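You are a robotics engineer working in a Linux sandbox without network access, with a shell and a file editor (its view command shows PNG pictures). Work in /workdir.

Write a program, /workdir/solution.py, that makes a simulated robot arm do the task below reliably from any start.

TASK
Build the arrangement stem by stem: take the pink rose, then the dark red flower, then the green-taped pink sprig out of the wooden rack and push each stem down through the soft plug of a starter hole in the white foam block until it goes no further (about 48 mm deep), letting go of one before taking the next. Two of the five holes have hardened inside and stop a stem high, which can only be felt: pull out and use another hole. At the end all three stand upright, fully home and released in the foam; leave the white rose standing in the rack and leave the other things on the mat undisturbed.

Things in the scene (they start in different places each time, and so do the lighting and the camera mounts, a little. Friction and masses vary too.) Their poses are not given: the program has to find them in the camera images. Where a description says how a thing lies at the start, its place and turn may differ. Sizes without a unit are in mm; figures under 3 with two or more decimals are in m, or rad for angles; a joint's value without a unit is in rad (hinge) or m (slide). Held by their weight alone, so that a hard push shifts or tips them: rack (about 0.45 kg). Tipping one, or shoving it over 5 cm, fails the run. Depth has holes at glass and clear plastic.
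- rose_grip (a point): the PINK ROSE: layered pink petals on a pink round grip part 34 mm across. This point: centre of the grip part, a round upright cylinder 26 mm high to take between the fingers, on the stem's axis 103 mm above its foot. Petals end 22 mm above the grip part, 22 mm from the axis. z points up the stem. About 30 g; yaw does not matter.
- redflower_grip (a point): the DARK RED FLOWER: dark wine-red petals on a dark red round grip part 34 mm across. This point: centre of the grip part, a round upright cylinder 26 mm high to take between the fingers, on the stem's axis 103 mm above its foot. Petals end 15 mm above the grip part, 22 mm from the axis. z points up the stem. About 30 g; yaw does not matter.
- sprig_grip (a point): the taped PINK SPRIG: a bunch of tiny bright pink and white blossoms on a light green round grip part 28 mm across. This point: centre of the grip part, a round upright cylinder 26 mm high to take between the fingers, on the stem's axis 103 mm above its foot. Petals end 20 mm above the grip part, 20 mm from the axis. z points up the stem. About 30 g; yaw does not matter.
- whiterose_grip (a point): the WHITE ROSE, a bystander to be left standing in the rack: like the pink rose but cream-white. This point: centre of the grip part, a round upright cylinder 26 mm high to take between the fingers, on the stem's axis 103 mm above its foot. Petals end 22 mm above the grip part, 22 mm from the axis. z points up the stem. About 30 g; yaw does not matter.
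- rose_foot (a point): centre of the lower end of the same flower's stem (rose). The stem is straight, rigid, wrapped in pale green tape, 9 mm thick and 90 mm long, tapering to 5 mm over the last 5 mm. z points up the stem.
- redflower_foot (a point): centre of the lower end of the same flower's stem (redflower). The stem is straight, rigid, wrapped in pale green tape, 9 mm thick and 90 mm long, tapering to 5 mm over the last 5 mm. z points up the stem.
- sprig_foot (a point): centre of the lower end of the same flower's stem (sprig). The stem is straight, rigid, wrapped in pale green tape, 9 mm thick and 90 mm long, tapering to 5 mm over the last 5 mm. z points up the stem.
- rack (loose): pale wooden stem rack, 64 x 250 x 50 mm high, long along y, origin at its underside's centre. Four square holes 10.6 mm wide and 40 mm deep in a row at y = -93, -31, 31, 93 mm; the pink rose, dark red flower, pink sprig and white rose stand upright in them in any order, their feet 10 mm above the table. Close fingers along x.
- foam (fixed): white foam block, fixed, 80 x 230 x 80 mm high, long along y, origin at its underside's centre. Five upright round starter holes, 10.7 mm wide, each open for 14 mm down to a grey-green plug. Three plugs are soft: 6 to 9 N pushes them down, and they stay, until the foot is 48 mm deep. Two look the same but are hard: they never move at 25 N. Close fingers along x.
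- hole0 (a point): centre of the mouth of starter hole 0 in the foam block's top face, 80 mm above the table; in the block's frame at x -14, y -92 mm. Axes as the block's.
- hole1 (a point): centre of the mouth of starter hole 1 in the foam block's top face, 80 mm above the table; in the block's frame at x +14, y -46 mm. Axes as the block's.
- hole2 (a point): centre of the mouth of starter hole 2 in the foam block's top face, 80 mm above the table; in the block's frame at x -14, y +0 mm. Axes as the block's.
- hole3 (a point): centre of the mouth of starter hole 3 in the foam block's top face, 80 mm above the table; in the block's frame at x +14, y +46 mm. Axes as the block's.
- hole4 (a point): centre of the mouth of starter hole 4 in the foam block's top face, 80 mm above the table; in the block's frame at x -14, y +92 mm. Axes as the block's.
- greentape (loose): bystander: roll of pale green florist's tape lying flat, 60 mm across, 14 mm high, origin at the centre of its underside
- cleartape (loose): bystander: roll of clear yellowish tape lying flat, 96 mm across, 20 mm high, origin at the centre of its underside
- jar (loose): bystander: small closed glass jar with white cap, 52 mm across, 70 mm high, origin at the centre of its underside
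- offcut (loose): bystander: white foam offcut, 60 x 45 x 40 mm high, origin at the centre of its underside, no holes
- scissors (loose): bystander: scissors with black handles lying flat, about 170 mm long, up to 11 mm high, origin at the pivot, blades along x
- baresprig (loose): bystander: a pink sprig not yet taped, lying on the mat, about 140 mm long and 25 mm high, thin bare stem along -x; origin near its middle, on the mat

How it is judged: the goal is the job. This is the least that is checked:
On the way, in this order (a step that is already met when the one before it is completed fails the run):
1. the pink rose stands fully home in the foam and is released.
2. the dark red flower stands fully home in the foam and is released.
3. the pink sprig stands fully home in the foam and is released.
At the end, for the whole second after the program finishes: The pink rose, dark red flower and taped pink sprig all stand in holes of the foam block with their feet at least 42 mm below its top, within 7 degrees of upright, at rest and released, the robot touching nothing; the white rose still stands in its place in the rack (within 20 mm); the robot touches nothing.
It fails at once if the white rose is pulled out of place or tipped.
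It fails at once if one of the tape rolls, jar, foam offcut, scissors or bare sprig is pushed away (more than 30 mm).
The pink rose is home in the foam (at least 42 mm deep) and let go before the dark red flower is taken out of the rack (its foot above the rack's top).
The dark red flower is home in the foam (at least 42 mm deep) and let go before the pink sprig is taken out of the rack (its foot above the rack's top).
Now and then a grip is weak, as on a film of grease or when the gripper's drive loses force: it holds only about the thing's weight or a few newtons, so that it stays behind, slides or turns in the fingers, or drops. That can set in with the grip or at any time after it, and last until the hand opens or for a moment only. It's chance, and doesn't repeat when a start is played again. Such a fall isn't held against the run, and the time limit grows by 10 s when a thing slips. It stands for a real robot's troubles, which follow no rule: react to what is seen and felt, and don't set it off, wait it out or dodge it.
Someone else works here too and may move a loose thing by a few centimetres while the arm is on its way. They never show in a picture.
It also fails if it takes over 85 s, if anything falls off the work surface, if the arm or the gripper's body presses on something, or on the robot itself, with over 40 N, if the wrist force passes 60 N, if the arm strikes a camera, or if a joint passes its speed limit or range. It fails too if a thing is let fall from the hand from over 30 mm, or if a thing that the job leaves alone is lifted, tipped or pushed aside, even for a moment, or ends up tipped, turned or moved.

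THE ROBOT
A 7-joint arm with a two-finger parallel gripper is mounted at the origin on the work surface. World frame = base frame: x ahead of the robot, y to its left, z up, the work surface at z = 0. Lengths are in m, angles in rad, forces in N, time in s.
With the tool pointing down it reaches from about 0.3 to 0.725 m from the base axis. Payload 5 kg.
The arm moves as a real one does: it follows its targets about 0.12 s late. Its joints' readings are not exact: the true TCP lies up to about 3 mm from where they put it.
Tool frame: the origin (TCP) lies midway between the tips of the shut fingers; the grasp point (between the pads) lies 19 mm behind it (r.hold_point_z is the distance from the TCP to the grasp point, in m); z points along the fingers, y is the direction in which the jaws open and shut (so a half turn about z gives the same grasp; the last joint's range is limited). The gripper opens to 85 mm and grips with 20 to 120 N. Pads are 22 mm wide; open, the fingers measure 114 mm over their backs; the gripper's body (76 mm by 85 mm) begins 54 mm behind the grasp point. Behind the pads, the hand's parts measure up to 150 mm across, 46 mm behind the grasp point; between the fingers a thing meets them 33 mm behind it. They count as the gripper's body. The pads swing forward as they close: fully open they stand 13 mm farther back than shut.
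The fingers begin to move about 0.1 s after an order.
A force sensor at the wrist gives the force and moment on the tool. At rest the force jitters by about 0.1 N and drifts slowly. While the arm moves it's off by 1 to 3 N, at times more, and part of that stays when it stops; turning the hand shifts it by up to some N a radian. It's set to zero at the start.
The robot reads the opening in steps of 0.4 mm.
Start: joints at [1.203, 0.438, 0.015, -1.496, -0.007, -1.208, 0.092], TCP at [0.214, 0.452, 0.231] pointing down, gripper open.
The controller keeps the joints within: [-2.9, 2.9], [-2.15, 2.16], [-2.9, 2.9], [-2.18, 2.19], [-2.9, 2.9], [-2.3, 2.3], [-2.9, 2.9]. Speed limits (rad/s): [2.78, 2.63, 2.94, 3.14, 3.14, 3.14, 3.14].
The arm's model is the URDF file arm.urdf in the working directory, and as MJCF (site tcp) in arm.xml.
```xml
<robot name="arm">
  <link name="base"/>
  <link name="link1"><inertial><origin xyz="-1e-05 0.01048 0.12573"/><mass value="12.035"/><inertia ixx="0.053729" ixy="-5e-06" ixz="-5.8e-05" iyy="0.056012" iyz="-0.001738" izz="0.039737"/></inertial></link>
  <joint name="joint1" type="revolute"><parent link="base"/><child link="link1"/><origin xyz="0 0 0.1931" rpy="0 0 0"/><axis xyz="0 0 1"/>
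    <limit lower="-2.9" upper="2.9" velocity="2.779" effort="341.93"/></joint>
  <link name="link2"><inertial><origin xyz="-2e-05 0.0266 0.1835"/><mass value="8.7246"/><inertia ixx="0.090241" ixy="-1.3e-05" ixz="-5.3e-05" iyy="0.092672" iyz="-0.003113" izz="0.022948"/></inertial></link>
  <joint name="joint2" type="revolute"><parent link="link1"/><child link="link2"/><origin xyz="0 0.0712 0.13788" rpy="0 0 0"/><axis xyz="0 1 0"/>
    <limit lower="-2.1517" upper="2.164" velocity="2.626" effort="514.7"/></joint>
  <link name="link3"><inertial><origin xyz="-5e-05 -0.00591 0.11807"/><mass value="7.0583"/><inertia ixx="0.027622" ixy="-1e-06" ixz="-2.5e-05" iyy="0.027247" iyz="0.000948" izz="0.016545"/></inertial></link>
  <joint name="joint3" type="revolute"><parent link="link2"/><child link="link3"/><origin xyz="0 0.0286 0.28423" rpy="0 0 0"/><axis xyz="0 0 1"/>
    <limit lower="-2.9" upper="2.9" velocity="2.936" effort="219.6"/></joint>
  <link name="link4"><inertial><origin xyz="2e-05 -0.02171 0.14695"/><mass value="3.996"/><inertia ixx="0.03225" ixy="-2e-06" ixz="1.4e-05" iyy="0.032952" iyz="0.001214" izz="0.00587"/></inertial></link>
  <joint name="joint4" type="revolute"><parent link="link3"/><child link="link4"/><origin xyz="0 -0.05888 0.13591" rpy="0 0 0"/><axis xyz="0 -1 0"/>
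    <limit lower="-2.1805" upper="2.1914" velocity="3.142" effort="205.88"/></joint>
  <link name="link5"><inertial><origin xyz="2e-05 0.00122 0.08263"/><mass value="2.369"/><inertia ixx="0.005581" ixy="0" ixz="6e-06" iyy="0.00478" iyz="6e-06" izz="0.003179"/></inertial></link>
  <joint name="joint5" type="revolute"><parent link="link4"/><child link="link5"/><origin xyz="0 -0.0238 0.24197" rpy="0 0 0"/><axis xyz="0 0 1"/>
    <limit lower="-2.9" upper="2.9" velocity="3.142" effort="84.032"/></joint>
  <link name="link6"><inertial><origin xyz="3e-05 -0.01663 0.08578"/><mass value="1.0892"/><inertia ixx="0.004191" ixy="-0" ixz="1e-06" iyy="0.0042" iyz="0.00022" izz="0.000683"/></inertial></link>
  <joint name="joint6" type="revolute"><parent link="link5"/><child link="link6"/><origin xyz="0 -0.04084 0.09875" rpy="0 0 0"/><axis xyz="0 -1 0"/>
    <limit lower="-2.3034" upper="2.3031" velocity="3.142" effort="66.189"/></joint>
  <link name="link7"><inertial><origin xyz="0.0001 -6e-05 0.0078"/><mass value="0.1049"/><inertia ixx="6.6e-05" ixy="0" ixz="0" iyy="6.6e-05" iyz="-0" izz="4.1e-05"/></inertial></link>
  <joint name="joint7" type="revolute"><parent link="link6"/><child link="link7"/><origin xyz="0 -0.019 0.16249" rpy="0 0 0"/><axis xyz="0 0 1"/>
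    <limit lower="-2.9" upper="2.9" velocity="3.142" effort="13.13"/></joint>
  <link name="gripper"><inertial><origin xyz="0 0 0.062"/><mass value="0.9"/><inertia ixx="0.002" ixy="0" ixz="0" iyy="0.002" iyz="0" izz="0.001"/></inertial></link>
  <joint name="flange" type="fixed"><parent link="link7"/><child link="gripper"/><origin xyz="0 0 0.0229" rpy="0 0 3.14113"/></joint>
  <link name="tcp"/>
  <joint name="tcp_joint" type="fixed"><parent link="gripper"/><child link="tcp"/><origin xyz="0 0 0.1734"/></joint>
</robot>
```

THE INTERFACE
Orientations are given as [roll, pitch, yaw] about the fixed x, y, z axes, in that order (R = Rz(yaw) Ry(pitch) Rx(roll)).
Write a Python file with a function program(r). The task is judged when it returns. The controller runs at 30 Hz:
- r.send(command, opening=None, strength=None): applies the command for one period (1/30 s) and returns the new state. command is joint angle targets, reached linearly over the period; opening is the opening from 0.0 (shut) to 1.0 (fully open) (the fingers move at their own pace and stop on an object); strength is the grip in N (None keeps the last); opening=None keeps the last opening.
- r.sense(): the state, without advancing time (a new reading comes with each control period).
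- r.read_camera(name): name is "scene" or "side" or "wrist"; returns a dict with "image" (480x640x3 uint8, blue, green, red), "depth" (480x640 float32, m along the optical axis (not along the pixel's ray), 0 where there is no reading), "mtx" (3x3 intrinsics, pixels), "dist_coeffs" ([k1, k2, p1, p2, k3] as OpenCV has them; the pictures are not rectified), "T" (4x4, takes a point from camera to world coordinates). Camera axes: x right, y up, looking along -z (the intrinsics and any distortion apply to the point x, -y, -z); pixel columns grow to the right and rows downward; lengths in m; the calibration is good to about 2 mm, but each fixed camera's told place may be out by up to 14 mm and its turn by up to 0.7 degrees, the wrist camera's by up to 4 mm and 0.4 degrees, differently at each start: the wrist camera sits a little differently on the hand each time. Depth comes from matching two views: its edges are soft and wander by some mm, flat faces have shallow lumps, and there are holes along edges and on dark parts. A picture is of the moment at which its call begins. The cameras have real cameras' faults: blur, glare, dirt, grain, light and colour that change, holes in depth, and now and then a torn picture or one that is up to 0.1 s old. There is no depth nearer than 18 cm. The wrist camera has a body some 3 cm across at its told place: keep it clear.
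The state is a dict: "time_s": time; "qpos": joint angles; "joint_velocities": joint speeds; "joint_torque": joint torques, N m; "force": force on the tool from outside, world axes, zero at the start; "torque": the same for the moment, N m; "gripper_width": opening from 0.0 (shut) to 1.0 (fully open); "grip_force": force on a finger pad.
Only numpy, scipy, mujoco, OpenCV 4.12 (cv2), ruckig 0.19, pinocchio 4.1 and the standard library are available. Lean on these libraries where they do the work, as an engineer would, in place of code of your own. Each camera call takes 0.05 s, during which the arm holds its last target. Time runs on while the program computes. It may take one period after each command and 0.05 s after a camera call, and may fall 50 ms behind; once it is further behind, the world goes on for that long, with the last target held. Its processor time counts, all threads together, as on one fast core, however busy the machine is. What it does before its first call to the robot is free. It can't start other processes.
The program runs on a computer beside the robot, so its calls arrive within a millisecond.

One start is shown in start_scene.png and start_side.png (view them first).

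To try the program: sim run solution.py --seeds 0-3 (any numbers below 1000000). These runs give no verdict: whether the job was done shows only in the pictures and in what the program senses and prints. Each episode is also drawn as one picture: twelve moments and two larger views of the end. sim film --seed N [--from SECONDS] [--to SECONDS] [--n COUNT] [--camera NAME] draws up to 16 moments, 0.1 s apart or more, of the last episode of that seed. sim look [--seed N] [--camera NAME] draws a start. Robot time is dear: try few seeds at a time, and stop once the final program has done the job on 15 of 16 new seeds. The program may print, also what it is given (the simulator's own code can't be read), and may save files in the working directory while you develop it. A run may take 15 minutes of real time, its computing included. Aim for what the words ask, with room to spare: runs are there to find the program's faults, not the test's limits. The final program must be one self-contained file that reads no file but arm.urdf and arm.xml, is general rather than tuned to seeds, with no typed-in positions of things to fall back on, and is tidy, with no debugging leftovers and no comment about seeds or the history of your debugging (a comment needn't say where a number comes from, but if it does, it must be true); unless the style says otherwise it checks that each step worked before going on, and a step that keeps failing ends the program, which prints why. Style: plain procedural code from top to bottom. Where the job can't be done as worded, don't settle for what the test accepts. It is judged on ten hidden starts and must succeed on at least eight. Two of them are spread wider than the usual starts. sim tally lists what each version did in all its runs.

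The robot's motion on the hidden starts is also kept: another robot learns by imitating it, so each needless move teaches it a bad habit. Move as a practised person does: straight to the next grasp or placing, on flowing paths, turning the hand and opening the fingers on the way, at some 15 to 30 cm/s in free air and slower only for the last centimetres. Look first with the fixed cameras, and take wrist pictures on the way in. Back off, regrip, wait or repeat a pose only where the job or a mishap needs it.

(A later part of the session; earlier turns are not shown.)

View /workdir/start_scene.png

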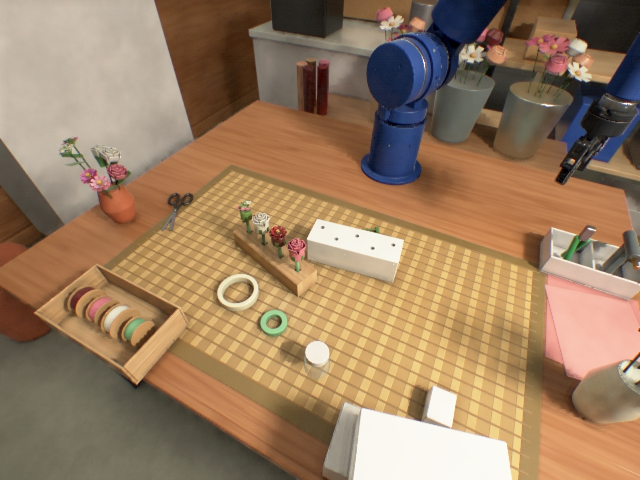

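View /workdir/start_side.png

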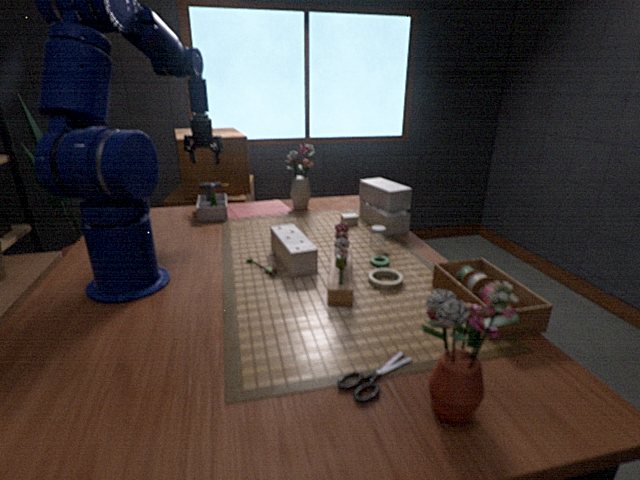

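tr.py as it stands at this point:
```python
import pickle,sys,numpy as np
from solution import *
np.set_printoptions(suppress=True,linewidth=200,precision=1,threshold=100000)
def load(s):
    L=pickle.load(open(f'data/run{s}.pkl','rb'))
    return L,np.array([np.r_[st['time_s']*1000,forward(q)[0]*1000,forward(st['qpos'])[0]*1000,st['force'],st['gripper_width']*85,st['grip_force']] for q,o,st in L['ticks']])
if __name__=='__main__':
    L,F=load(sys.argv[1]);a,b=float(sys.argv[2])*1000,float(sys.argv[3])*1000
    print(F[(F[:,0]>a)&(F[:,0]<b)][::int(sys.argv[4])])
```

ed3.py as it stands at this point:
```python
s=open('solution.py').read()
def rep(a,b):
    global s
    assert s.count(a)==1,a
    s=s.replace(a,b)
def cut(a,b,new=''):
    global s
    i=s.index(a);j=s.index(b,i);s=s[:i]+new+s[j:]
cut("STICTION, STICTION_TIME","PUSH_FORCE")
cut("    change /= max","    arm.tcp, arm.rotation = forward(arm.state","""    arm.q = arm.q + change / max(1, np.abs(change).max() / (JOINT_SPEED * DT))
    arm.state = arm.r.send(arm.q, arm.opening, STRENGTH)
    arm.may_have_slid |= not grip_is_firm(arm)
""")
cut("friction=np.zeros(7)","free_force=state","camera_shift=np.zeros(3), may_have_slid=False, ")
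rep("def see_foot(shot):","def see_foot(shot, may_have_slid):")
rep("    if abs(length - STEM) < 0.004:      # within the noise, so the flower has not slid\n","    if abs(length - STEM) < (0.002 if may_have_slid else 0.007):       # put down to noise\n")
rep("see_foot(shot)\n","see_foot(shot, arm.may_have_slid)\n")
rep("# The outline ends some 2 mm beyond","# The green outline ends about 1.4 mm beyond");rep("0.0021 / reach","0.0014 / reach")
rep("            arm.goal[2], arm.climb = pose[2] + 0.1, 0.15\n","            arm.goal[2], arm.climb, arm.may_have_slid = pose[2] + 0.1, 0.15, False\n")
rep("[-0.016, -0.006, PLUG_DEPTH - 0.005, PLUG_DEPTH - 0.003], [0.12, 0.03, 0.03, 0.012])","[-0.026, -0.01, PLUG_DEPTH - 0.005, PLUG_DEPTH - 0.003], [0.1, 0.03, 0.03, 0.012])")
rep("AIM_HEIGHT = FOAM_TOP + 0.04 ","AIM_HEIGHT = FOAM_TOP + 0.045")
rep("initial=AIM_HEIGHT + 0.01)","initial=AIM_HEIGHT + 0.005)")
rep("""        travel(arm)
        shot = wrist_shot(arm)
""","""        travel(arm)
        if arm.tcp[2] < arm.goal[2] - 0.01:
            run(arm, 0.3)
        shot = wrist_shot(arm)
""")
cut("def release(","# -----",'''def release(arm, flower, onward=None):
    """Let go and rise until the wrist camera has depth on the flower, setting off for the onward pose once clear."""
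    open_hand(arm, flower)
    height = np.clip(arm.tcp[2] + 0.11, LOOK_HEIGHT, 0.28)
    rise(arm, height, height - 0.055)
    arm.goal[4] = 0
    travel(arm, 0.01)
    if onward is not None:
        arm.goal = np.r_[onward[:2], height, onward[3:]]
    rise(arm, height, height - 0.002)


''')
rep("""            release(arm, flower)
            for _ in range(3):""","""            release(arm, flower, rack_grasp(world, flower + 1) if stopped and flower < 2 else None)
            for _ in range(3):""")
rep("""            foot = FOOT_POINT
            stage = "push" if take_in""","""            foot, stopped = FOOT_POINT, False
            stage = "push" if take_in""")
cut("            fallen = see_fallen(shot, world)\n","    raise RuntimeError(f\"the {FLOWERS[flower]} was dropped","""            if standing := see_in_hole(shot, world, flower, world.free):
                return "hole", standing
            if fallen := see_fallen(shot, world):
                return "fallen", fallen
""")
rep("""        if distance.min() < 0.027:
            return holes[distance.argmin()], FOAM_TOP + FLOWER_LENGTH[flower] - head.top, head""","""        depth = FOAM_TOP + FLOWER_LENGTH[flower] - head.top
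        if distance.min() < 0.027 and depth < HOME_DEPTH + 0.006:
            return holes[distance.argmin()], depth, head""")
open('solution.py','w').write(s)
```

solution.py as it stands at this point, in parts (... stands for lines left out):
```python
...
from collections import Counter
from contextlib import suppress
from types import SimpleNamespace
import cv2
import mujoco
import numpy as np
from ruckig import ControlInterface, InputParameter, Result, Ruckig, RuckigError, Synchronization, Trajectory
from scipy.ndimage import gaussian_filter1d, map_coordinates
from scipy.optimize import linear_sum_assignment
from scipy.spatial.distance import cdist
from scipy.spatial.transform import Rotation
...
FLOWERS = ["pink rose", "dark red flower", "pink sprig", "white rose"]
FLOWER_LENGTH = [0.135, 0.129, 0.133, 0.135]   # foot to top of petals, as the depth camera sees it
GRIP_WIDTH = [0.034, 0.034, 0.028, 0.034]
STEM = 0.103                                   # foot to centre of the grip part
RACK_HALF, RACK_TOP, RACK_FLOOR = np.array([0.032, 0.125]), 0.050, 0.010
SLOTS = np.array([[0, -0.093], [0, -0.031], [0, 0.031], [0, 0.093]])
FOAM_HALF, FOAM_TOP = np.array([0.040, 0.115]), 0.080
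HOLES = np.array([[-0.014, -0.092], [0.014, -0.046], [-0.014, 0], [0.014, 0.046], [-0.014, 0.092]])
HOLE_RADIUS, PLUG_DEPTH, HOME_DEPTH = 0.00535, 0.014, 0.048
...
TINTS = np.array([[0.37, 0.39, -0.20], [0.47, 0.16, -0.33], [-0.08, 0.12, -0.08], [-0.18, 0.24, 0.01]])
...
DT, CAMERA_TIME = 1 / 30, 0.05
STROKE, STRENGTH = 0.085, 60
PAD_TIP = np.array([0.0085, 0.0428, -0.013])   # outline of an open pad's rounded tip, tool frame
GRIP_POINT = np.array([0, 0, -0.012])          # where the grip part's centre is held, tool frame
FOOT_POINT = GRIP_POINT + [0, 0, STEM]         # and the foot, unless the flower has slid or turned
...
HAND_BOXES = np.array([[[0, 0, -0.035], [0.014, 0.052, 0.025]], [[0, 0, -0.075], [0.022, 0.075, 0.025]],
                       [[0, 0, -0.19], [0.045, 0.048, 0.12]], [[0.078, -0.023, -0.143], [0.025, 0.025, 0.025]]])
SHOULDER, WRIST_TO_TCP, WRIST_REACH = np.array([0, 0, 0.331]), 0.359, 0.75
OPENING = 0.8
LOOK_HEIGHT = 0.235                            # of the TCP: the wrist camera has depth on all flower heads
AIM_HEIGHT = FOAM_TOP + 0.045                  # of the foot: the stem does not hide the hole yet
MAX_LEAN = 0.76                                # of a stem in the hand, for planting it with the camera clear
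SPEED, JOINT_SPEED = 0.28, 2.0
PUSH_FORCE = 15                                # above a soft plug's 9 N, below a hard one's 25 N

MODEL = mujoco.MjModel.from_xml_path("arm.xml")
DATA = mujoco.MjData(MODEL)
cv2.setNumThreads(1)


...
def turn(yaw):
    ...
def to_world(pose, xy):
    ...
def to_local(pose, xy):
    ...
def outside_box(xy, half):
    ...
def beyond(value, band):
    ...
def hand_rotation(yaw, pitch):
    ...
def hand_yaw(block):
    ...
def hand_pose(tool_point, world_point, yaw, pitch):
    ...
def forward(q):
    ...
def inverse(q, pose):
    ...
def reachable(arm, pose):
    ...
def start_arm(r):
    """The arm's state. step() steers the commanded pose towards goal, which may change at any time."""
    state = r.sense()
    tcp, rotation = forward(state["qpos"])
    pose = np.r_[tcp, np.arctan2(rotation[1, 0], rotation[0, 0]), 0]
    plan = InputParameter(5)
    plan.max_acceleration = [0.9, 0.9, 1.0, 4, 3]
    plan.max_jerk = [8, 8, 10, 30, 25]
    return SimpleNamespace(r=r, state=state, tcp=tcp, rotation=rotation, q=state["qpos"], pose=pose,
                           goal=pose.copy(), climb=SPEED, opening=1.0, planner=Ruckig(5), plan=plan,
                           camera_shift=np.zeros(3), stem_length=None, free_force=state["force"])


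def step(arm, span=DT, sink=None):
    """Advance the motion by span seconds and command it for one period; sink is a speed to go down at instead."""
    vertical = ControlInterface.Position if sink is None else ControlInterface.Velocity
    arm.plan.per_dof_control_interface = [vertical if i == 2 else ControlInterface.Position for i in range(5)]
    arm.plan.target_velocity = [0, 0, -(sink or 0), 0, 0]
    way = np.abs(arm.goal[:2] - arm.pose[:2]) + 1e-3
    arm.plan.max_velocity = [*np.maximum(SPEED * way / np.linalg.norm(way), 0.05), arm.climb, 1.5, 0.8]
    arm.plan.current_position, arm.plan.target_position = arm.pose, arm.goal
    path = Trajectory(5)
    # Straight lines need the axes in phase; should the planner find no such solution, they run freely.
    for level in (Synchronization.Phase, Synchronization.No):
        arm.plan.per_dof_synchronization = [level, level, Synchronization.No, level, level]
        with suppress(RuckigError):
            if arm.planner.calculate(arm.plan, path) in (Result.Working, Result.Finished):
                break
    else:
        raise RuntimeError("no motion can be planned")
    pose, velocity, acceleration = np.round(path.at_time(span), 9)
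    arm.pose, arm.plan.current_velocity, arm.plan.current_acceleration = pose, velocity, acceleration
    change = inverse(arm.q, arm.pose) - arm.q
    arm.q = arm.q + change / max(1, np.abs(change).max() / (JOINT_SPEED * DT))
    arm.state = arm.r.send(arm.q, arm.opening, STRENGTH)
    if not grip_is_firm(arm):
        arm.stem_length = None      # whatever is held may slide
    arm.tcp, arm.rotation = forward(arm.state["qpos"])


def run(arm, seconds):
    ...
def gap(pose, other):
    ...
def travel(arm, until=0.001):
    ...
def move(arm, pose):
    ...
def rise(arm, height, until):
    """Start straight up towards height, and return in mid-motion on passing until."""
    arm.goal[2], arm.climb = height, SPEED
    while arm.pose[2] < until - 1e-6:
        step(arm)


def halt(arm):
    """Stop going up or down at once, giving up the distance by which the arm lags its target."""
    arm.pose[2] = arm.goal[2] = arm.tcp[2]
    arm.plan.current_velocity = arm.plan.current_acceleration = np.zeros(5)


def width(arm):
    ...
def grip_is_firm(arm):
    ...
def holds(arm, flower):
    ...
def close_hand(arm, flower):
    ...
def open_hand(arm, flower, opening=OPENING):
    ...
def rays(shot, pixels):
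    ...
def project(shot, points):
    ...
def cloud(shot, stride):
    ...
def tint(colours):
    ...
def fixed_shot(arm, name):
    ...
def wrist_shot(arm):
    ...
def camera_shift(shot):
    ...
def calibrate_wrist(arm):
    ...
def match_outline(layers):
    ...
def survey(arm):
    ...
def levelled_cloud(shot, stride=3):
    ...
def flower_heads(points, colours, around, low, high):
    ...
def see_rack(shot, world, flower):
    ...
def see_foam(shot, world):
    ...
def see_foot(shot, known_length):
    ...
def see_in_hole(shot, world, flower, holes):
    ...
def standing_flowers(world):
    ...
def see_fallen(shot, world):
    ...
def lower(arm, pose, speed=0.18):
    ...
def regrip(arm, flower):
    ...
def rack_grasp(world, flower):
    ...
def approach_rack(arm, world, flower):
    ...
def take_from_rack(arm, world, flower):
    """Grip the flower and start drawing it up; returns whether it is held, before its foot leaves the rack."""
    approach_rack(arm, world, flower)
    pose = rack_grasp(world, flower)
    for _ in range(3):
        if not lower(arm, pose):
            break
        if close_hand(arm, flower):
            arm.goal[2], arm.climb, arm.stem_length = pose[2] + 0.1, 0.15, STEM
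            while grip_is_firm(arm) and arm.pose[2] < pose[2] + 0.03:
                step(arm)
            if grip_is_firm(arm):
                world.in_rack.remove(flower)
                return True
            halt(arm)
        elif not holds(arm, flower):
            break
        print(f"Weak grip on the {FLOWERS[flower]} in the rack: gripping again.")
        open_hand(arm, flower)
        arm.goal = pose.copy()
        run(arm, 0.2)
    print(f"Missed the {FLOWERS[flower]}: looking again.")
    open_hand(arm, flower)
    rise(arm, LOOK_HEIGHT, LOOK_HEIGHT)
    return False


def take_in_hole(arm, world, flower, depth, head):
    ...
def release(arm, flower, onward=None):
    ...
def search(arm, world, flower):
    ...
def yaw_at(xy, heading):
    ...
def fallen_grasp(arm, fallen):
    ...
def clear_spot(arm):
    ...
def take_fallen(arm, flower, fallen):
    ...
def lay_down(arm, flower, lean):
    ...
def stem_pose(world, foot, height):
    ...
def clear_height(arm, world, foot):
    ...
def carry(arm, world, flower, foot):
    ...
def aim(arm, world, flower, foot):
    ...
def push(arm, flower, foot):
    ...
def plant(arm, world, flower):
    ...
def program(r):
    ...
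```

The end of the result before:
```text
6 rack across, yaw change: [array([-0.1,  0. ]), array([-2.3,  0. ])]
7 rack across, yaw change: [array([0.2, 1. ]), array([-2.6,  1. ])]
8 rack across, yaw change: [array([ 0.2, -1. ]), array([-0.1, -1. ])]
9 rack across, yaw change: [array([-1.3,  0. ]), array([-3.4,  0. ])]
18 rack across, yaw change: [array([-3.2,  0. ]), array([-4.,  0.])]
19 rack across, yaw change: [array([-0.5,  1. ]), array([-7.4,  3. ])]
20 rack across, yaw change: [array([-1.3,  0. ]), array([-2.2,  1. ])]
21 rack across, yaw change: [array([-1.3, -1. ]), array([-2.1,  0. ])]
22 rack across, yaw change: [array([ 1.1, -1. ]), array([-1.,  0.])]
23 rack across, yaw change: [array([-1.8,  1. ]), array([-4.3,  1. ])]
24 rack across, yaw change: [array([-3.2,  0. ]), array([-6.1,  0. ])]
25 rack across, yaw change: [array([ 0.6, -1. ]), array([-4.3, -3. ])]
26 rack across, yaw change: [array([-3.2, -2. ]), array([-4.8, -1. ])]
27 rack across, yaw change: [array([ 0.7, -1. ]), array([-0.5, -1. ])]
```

```bash
cd /workdir; cp solution.py v12.py; python tr.py 29 4.4 6.9 2; cat > ed8.py <<'E'
exec(open('ed3.py').read().split('cut("STICTION')[0])
rep("PUSH_FORCE = 15 ","""# How far friction holds each joint back when a descent turns into a lift, and the time in which that fades.
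STICTION = np.array([0, 0.006, 0, 0.008, 0, 0.004, 0])
STICTION_TIME = np.array([1, 0.3, 1, 0.4, 1, 0.15, 1])
DRAW_SPEED = 0.1
PUSH_FORCE = 15 """)
rep("""free_force=state["force"])""","""free_force=state["force"],
                           lift_start=state["qpos"], lead=np.zeros(7))""")
rep("    arm.state = arm.r.send(arm.q, arm.opening, STRENGTH)\n","""    arm.lead = arm.lead * np.exp(-span / STICTION_TIME)
    arm.state = arm.r.send(arm.q + arm.lead * np.clip((arm.q - arm.lift_start) / 0.001, -1, 1), arm.opening, STRENGTH)
""")
rep("def halt(arm):",'''def start_lift(arm):
    """Lead the joints through their friction as they reverse, or the hand would jerk the stem sideways."""
    arm.lift_start, arm.lead = arm.q, STICTION


def halt(arm):''')
rep("    arm.pose[2] = arm.goal[2] = arm.tcp[2]\n","    arm.pose[2] = arm.goal[2] = arm.tcp[2]\n    arm.lead = np.zeros(7)\n")
rep("            arm.goal[2], arm.climb, arm.stem_length = pose[2] + 0.1, 0.15, STEM\n","            start_lift(arm)\n            arm.goal[2], arm.climb, arm.stem_length = pose[2] + 0.1, DRAW_SPEED, STEM\n")
open('solution.py','w').write(s)
E
python ed8.py; cat > tune_tail.py <<'E'
def program(r):
    global STICTION,STICTION_TIME
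    np.set_printoptions(suppress=True,precision=1,linewidth=220)
    arm=start_arm(r)
    for x in(.47,.63):
        move(arm,[x,-.2,.25,-1.57,0])
        for (a,b,c,ta,tb,tc,v) in SETS:
            STICTION=np.array([0,a,0,b,0,c,0])/1000;STICTION_TIME=np.array([1,ta,1,tb,1,tc,1])
            p=np.array([x,-.2,.165,-1.57,0]);lower(arm,p);run(arm,.37);p0=arm.tcp.copy()
            start_lift(arm);arm.goal[2],arm.climb=.25,v;d=[]
            while arm.tcp[2]<p0[2]+.04:
                if arm.pose[2]>.195:arm.climb=SPEED
                step(arm);d.append((arm.tcp+.06*arm.rotation[:,2]-p0)[:2]@p0[:2]/np.hypot(*p0[:2])*1000)
            print(x,(a,b,c,ta,tb,tc,v),np.array(d[4:]));rise(arm,.25,.25);run(arm,.1)
E
(cat solution.py; echo "SETS=[(0,0,0,1,1,1,.15),(0,0,0,1,1,1,.06),(6,8,4,.3,.4,.15,.1),(6,8,0,.3,.4,.15,.1),(6,10,6,.3,.4,.1,.1),(8,8,6,.3,.6,.1,.1),(4,7,3,.3,.5,.15,.06)]"; cat tune_tail.py) > tune.py; sim run tune.py --seeds 40-41 | grep -v drawn
```

```text
[[4408.3  522.7  -13.4  105.6  524.3  -12.5  127.4   -4.3   -8.7   -1.3   67.9    0. ]
 [4475.   522.8  -13.4  101.7  523.8  -12.5  116.5   -4.9   -9.9   -1.8   67.9    0. ]
 [4541.7  522.9  -13.4  101.   523.   -12.6  108.5   -4.1   -9.7   -1.6   67.9    0. ]
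 [4608.3  522.9  -13.4  101.   522.6  -12.6  104.    -4.4   -9.3   -0.9   67.9    0. ]
 [4675.   522.9  -13.4  101.   523.   -12.6  102.5   -4.5   -9.5   -0.8   64.4    0. ]
 [4741.7  522.9  -13.4  101.   523.4  -12.6  102.4   -4.2   -9.6   -0.1   55.1    0. ]
 [4808.3  522.9  -13.4  101.   523.5  -12.6  102.4   -4.3   -9.3    0.    45.     0. ]
 [4875.   522.9  -13.4  101.   523.5  -12.6  102.4   -4.2   -9.3   -0.1   34.9    0. ]
 [4941.7  522.9  -13.4  101.1  523.6  -12.8  102.5   -3.3   -8.6    6.3   32.2   58.8]
 [5008.3  522.9  -13.4  102.7  523.5  -13.1  102.5   -3.6   -8.5    5.5   32.2   58.9]
 [5075.   522.9  -13.4  108.2  523.5  -13.3  102.6   -3.9   -8.5    4.9   32.2   58.9]
 [5141.7  522.9  -13.4  117.3  523.1  -13.3  102.5   -1.8   -9.1    1.2   32.2   60. ]
 [5208.3  522.9  -13.4  103.   519.1  -13.5  104.7   -5.4   -9.3   -1.    33.4    6.1]
 [5275.   522.9  -13.4  103.   520.4  -13.5  108.3   -4.2   -9.3    0.8   33.8    1.5]
 [5341.7  522.9  -13.4  103.   522.7  -13.3  108.2   -5.6   -9.3   -0.7   41.9    0. ]
 [5408.3  522.9  -13.4  102.6  525.   -13.2  108.    -4.    -9.1    0.1   52.     0. ]
 [5475.   522.9  -13.4  101.3  525.6  -13.2  107.3   -4.5   -8.8   -0.1   61.7    0. ]
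 [5541.7  522.9  -13.4  101.   525.2  -13.2  105.5   -3.9   -9.4    0.2   67.9    0. ]
 [5608.3  522.9  -13.4  101.   524.1  -13.3  103.5   -4.3   -9.7   -0.3   67.9    0. ]
 [5675.   522.9  -13.4  101.   523.2  -13.3  102.1   -4.3   -9.3   -0.3   67.9    0. ]
 [5741.7  522.9  -13.4  101.   523.   -13.4  101.5   -4.4   -9.5   -0.    59.8    0. ]
 [5808.3  522.9  -13.4  101.   523.1  -13.3  101.4   -4.2   -9.3   -0.    50.1    0. ]
 [5875.   522.9  -13.4  101.   523.1  -13.4  101.4   -4.5   -9.3   -0.1   40.     0. ]
 [5941.7  522.9  -13.4  101.   523.2  -13.4  101.4   -5.5  -10.2   10.6   32.2   58.5]
 [6008.3  522.9  -13.4  101.5  523.2  -13.4  101.4   -6.2  -10.1   10.    32.2   58.4]
 [6075.   522.9  -13.4  104.9  523.2  -13.4  101.4   -6.1   -9.8   10.1   32.2   58.4]
 [6141.7  522.9  -13.4  112.5  523.2  -13.4  101.4   -6.1   -9.9   10.2   32.2   58.4]
 [6208.3  522.9  -13.4  122.2  521.5  -13.4  101.9   -2.4  -10.    -1.2   32.2   59.4]
 [6275.   522.9  -13.4  132.2  517.4  -13.6  106.4   -5.4   -8.9   -2.7   32.2   59.5]
 [6341.7  522.9  -13.4  142.7  517.9  -13.5  116.1   -5.5   -9.1   -0.9   32.2   59.6]
 [6408.3  522.9  -13.4  156.1  519.6  -13.3  127.9   -3.1   -9.8   -1.5   32.2   59.5]
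 [6475.   522.9  -13.4  173.2  520.   -13.2  140.3   -4.5  -10.4   -1.6   32.2   59.5]
 [6541.7  522.9  -13.4  191.3  519.6  -13.1  154.4   -3.    -9.    -1.5   32.2   59.5]
 [6608.3  523.3  -13.   207.5  519.8  -13.   170.9   -5.2   -8.2   -2.2   32.2   59.5]
 [6675.   524.6  -10.2  219.6  521.   -12.9  188.5   -5.1   -7.6   -0.6   32.2   59.5]
 [6741.7  526.1   -3.6  227.3  523.   -12.6  204.7   -4.8   -8.2   -0.2   32.2   59.5]
 [6808.3  527.5    7.   230.5  525.3  -10.8  217.    -4.6   -9.1   -0.    32.2   59.5]
 [6875.   528.9   21.6  231.   527.2   -4.9  224.2   -4.6   -9.4    0.4   32.2   59.5]]
seed 40: ran (36.3 s)
  peaks (forces smoothed over 0.04 s; joint_speed as a share of its limit): {'wrist_N': 1.46, 'joint_speed': 0.41}
  printed:
    0.47 (0, 0, 0, 1, 1, 1, 0.15) [-0.3 -0.4 -0.8 -2.8 -4.7 -5.3 -4.5 -3.3 -2.3 -1.8 -1.6 -1.7]
    0.47 (0, 0, 0, 1, 1, 1, 0.06) [-0.  -0.  -0.  -1.1 -3.  -4.3 -4.5 -4.2 -3.5 -2.7 -2.1 -1.6 -1.2 -1.  -0.8 -0.7 -0.7 -0.8 -1.1 -1.6 -2.  -2.3]
    0.47 (6, 8, 4, 0.3, 0.4, 0.15, 0.1) [-0.2 -0.1  0.1 -0.7 -1.2 -1.  -0.4  0.3  0.9  1.3  1.5  1.5  1.3  0.9  0.5]
    0.47 (6, 8, 0, 0.3, 0.4, 0.15, 0.1) [-0.2 -0.1  0.5  0.1 -0.5 -0.5  0.   0.7  1.2  1.5  1.7  1.7  1.4  1.   0.5]
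    0.47 (6, 10, 6, 0.3, 0.4, 0.1, 0.1) [-0.2  0.1  0.6  0.1 -0.3 -0.   0.5  1.1  1.5  1.8  1.9  1.9  1.6  1.3  0.8]
    0.47 (8, 8, 6, 0.3, 0.6, 0.1, 0.1) [-0.3 -0.   0.3 -0.3 -0.6 -0.1  0.6  1.4  1.9  2.3  2.4  2.3  2.1  1.6  1.2]
    0.47 (4, 7, 3, 0.3, 0.5, 0.15, 0.06) [-0.3 -0.2  0.2 -0.1 -0.6 -0.7 -0.3  0.2  0.6  0.9  1.   1.1  1.1  1.1  1.1  1.   0.8  0.6  0.1 -0.4 -1. ]
    0.63 (0, 0, 0, 1, 1, 1, 0.15) [-0.4 -0.4 -0.6 -2.  -3.6 -4.3 -3.9 -3.1 -2.5 -2.2 -2.2 -2.3 -2.3]
    0.63 (0, 0, 0, 1, 1, 1, 0.06) [-0.3 -0.3 -0.3 -0.8 -1.9 -2.5 -2.5 -2.2 -1.9 -1.7 -1.6 -1.5 -1.3 -1.2 -1.  -0.8 -0.6 -0.6 -0.8 -1.1 -1.5]
    0.63 (6, 8, 4, 0.3, 0.4, 0.15, 0.1) [-0.3 -0.   0.5  0.  -0.4 -0.5 -0.1  0.3  0.6  0.8  1.   1.   0.9  0.6  0.3]
    0.63 (6, 8, 0, 0.3, 0.4, 0.15, 0.1) [-0.3 -0.   0.9  0.9  0.3  0.1  0.3  0.7  0.9  1.1  1.2  1.1  1.   0.7  0.4]
    0.63 (6, 10, 6, 0.3, 0.4, 0.1, 0.1) [-0.3  0.3  1.   0.8  0.4  0.4  0.6  0.9  1.1  1.3  1.3  1.3  1.2  0.9  0.6]
    0.63 (8, 8, 6, 0.3, 0.6, 0.1, 0.1) [-0.3  0.1  0.7  0.4  0.1  0.2  0.7  1.2  1.5  1.7  1.8  1.8  1.7  1.3  1. ]
    0.63 (4, 7, 3, 0.3, 0.5, 0.15, 0.06) [-0.3 -0.2  0.6  0.7  0.4  0.3  0.4  0.5  0.5  0.4  0.4  0.4  0.5  0.5  0.6  0.7  0.7  0.6  0.2 -0.3 -0.8]
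seed 41: ran (36.3 s)
  peaks (forces smoothed over 0.04 s; joint_speed as a share of its limit): {'wrist_N': 1.45, 'joint_speed': 0.41}
  printed:
    0.47 (0, 0, 0, 1, 1, 1, 0.15) [-0.4 -0.4 -0.8 -2.8 -4.7 -5.2 -4.4 -3.3 -2.3 -1.7 -1.6 -1.7]
    0.47 (0, 0, 0, 1, 1, 1, 0.06) [-0.  -0.  -0.  -1.1 -3.  -4.3 -4.5 -4.2 -3.5 -2.7 -2.1 -1.6 -1.2 -1.  -0.8 -0.7 -0.7 -0.8 -1.1 -1.6 -2.  -2.3]
    0.47 (6, 8, 4, 0.3, 0.4, 0.15, 0.1) [-0.2 -0.1  0.1 -0.8 -1.3 -1.1 -0.4  0.3  0.9  1.3  1.5  1.5  1.3  0.9  0.5]
    0.47 (6, 8, 0, 0.3, 0.4, 0.15, 0.1) [-0.2 -0.1  0.5  0.1 -0.5 -0.5  0.   0.7  1.2  1.5  1.7  1.6  1.4  1.   0.6]
    0.47 (6, 10, 6, 0.3, 0.4, 0.1, 0.1) [-0.2  0.1  0.6  0.1 -0.3 -0.1  0.5  1.1  1.5  1.8  1.9  1.9  1.6  1.2  0.8]
    0.47 (8, 8, 6, 0.3, 0.6, 0.1, 0.1) [-0.2 -0.   0.3 -0.3 -0.5 -0.1  0.6  1.4  1.9  2.3  2.4  2.3  2.1  1.7  1.2]
    0.47 (4, 7, 3, 0.3, 0.5, 0.15, 0.06) [-0.3 -0.3  0.1 -0.2 -0.7 -0.7 -0.4  0.1  0.5  0.8  0.9  1.   1.1  1.   1.   0.9  0.8  0.5  0.1 -0.4 -1. ]
    0.63 (0, 0, 0, 1, 1, 1, 0.15) [-0.4 -0.4 -0.6 -2.  -3.7 -4.3 -3.9 -3.1 -2.5 -2.2 -2.2 -2.3 -2.3]
    0.63 (0, 0, 0, 1, 1, 1, 0.06) [-0.3 -0.3 -0.3 -0.8 -1.9 -2.6 -2.6 -2.2 -2.  -1.7 -1.6 -1.5 -1.3 -1.2 -1.  -0.8 -0.6 -0.6 -0.8 -1.1 -1.5 -1.8]
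    0.63 (6, 8, 4, 0.3, 0.4, 0.15, 0.1) [-0.3 -0.   0.5  0.  -0.5 -0.5 -0.1  0.3  0.6  0.8  0.9  1.   0.9  0.6  0.3]
    0.63 (6, 8, 0, 0.3, 0.4, 0.15, 0.1) [-0.3  0.   1.   0.9  0.3  0.1  0.3  0.7  0.9  1.1  1.2  1.2  1.   0.8  0.4]
    0.63 (6, 10, 6, 0.3, 0.4, 0.1, 0.1) [-0.3  0.3  1.   0.8  0.4  0.4  0.6  0.9  1.1  1.3  1.3  1.3  1.2  0.9  0.6]
    0.63 (8, 8, 6, 0.3, 0.6, 0.1, 0.1) [-0.3  0.1  0.7  0.4  0.1  0.2  0.7  1.1  1.5  1.7  1.8  1.8  1.7  1.4  1. ]
    0.63 (4, 7, 3, 0.3, 0.5, 0.15, 0.06) [-0.3 -0.2  0.6  0.7  0.4  0.3  0.4  0.5  0.5  0.4  0.4  0.4  0.5  0.6  0.7  0.7  0.7  0.6  0.3 -0.2 -0.7]
2 run
```

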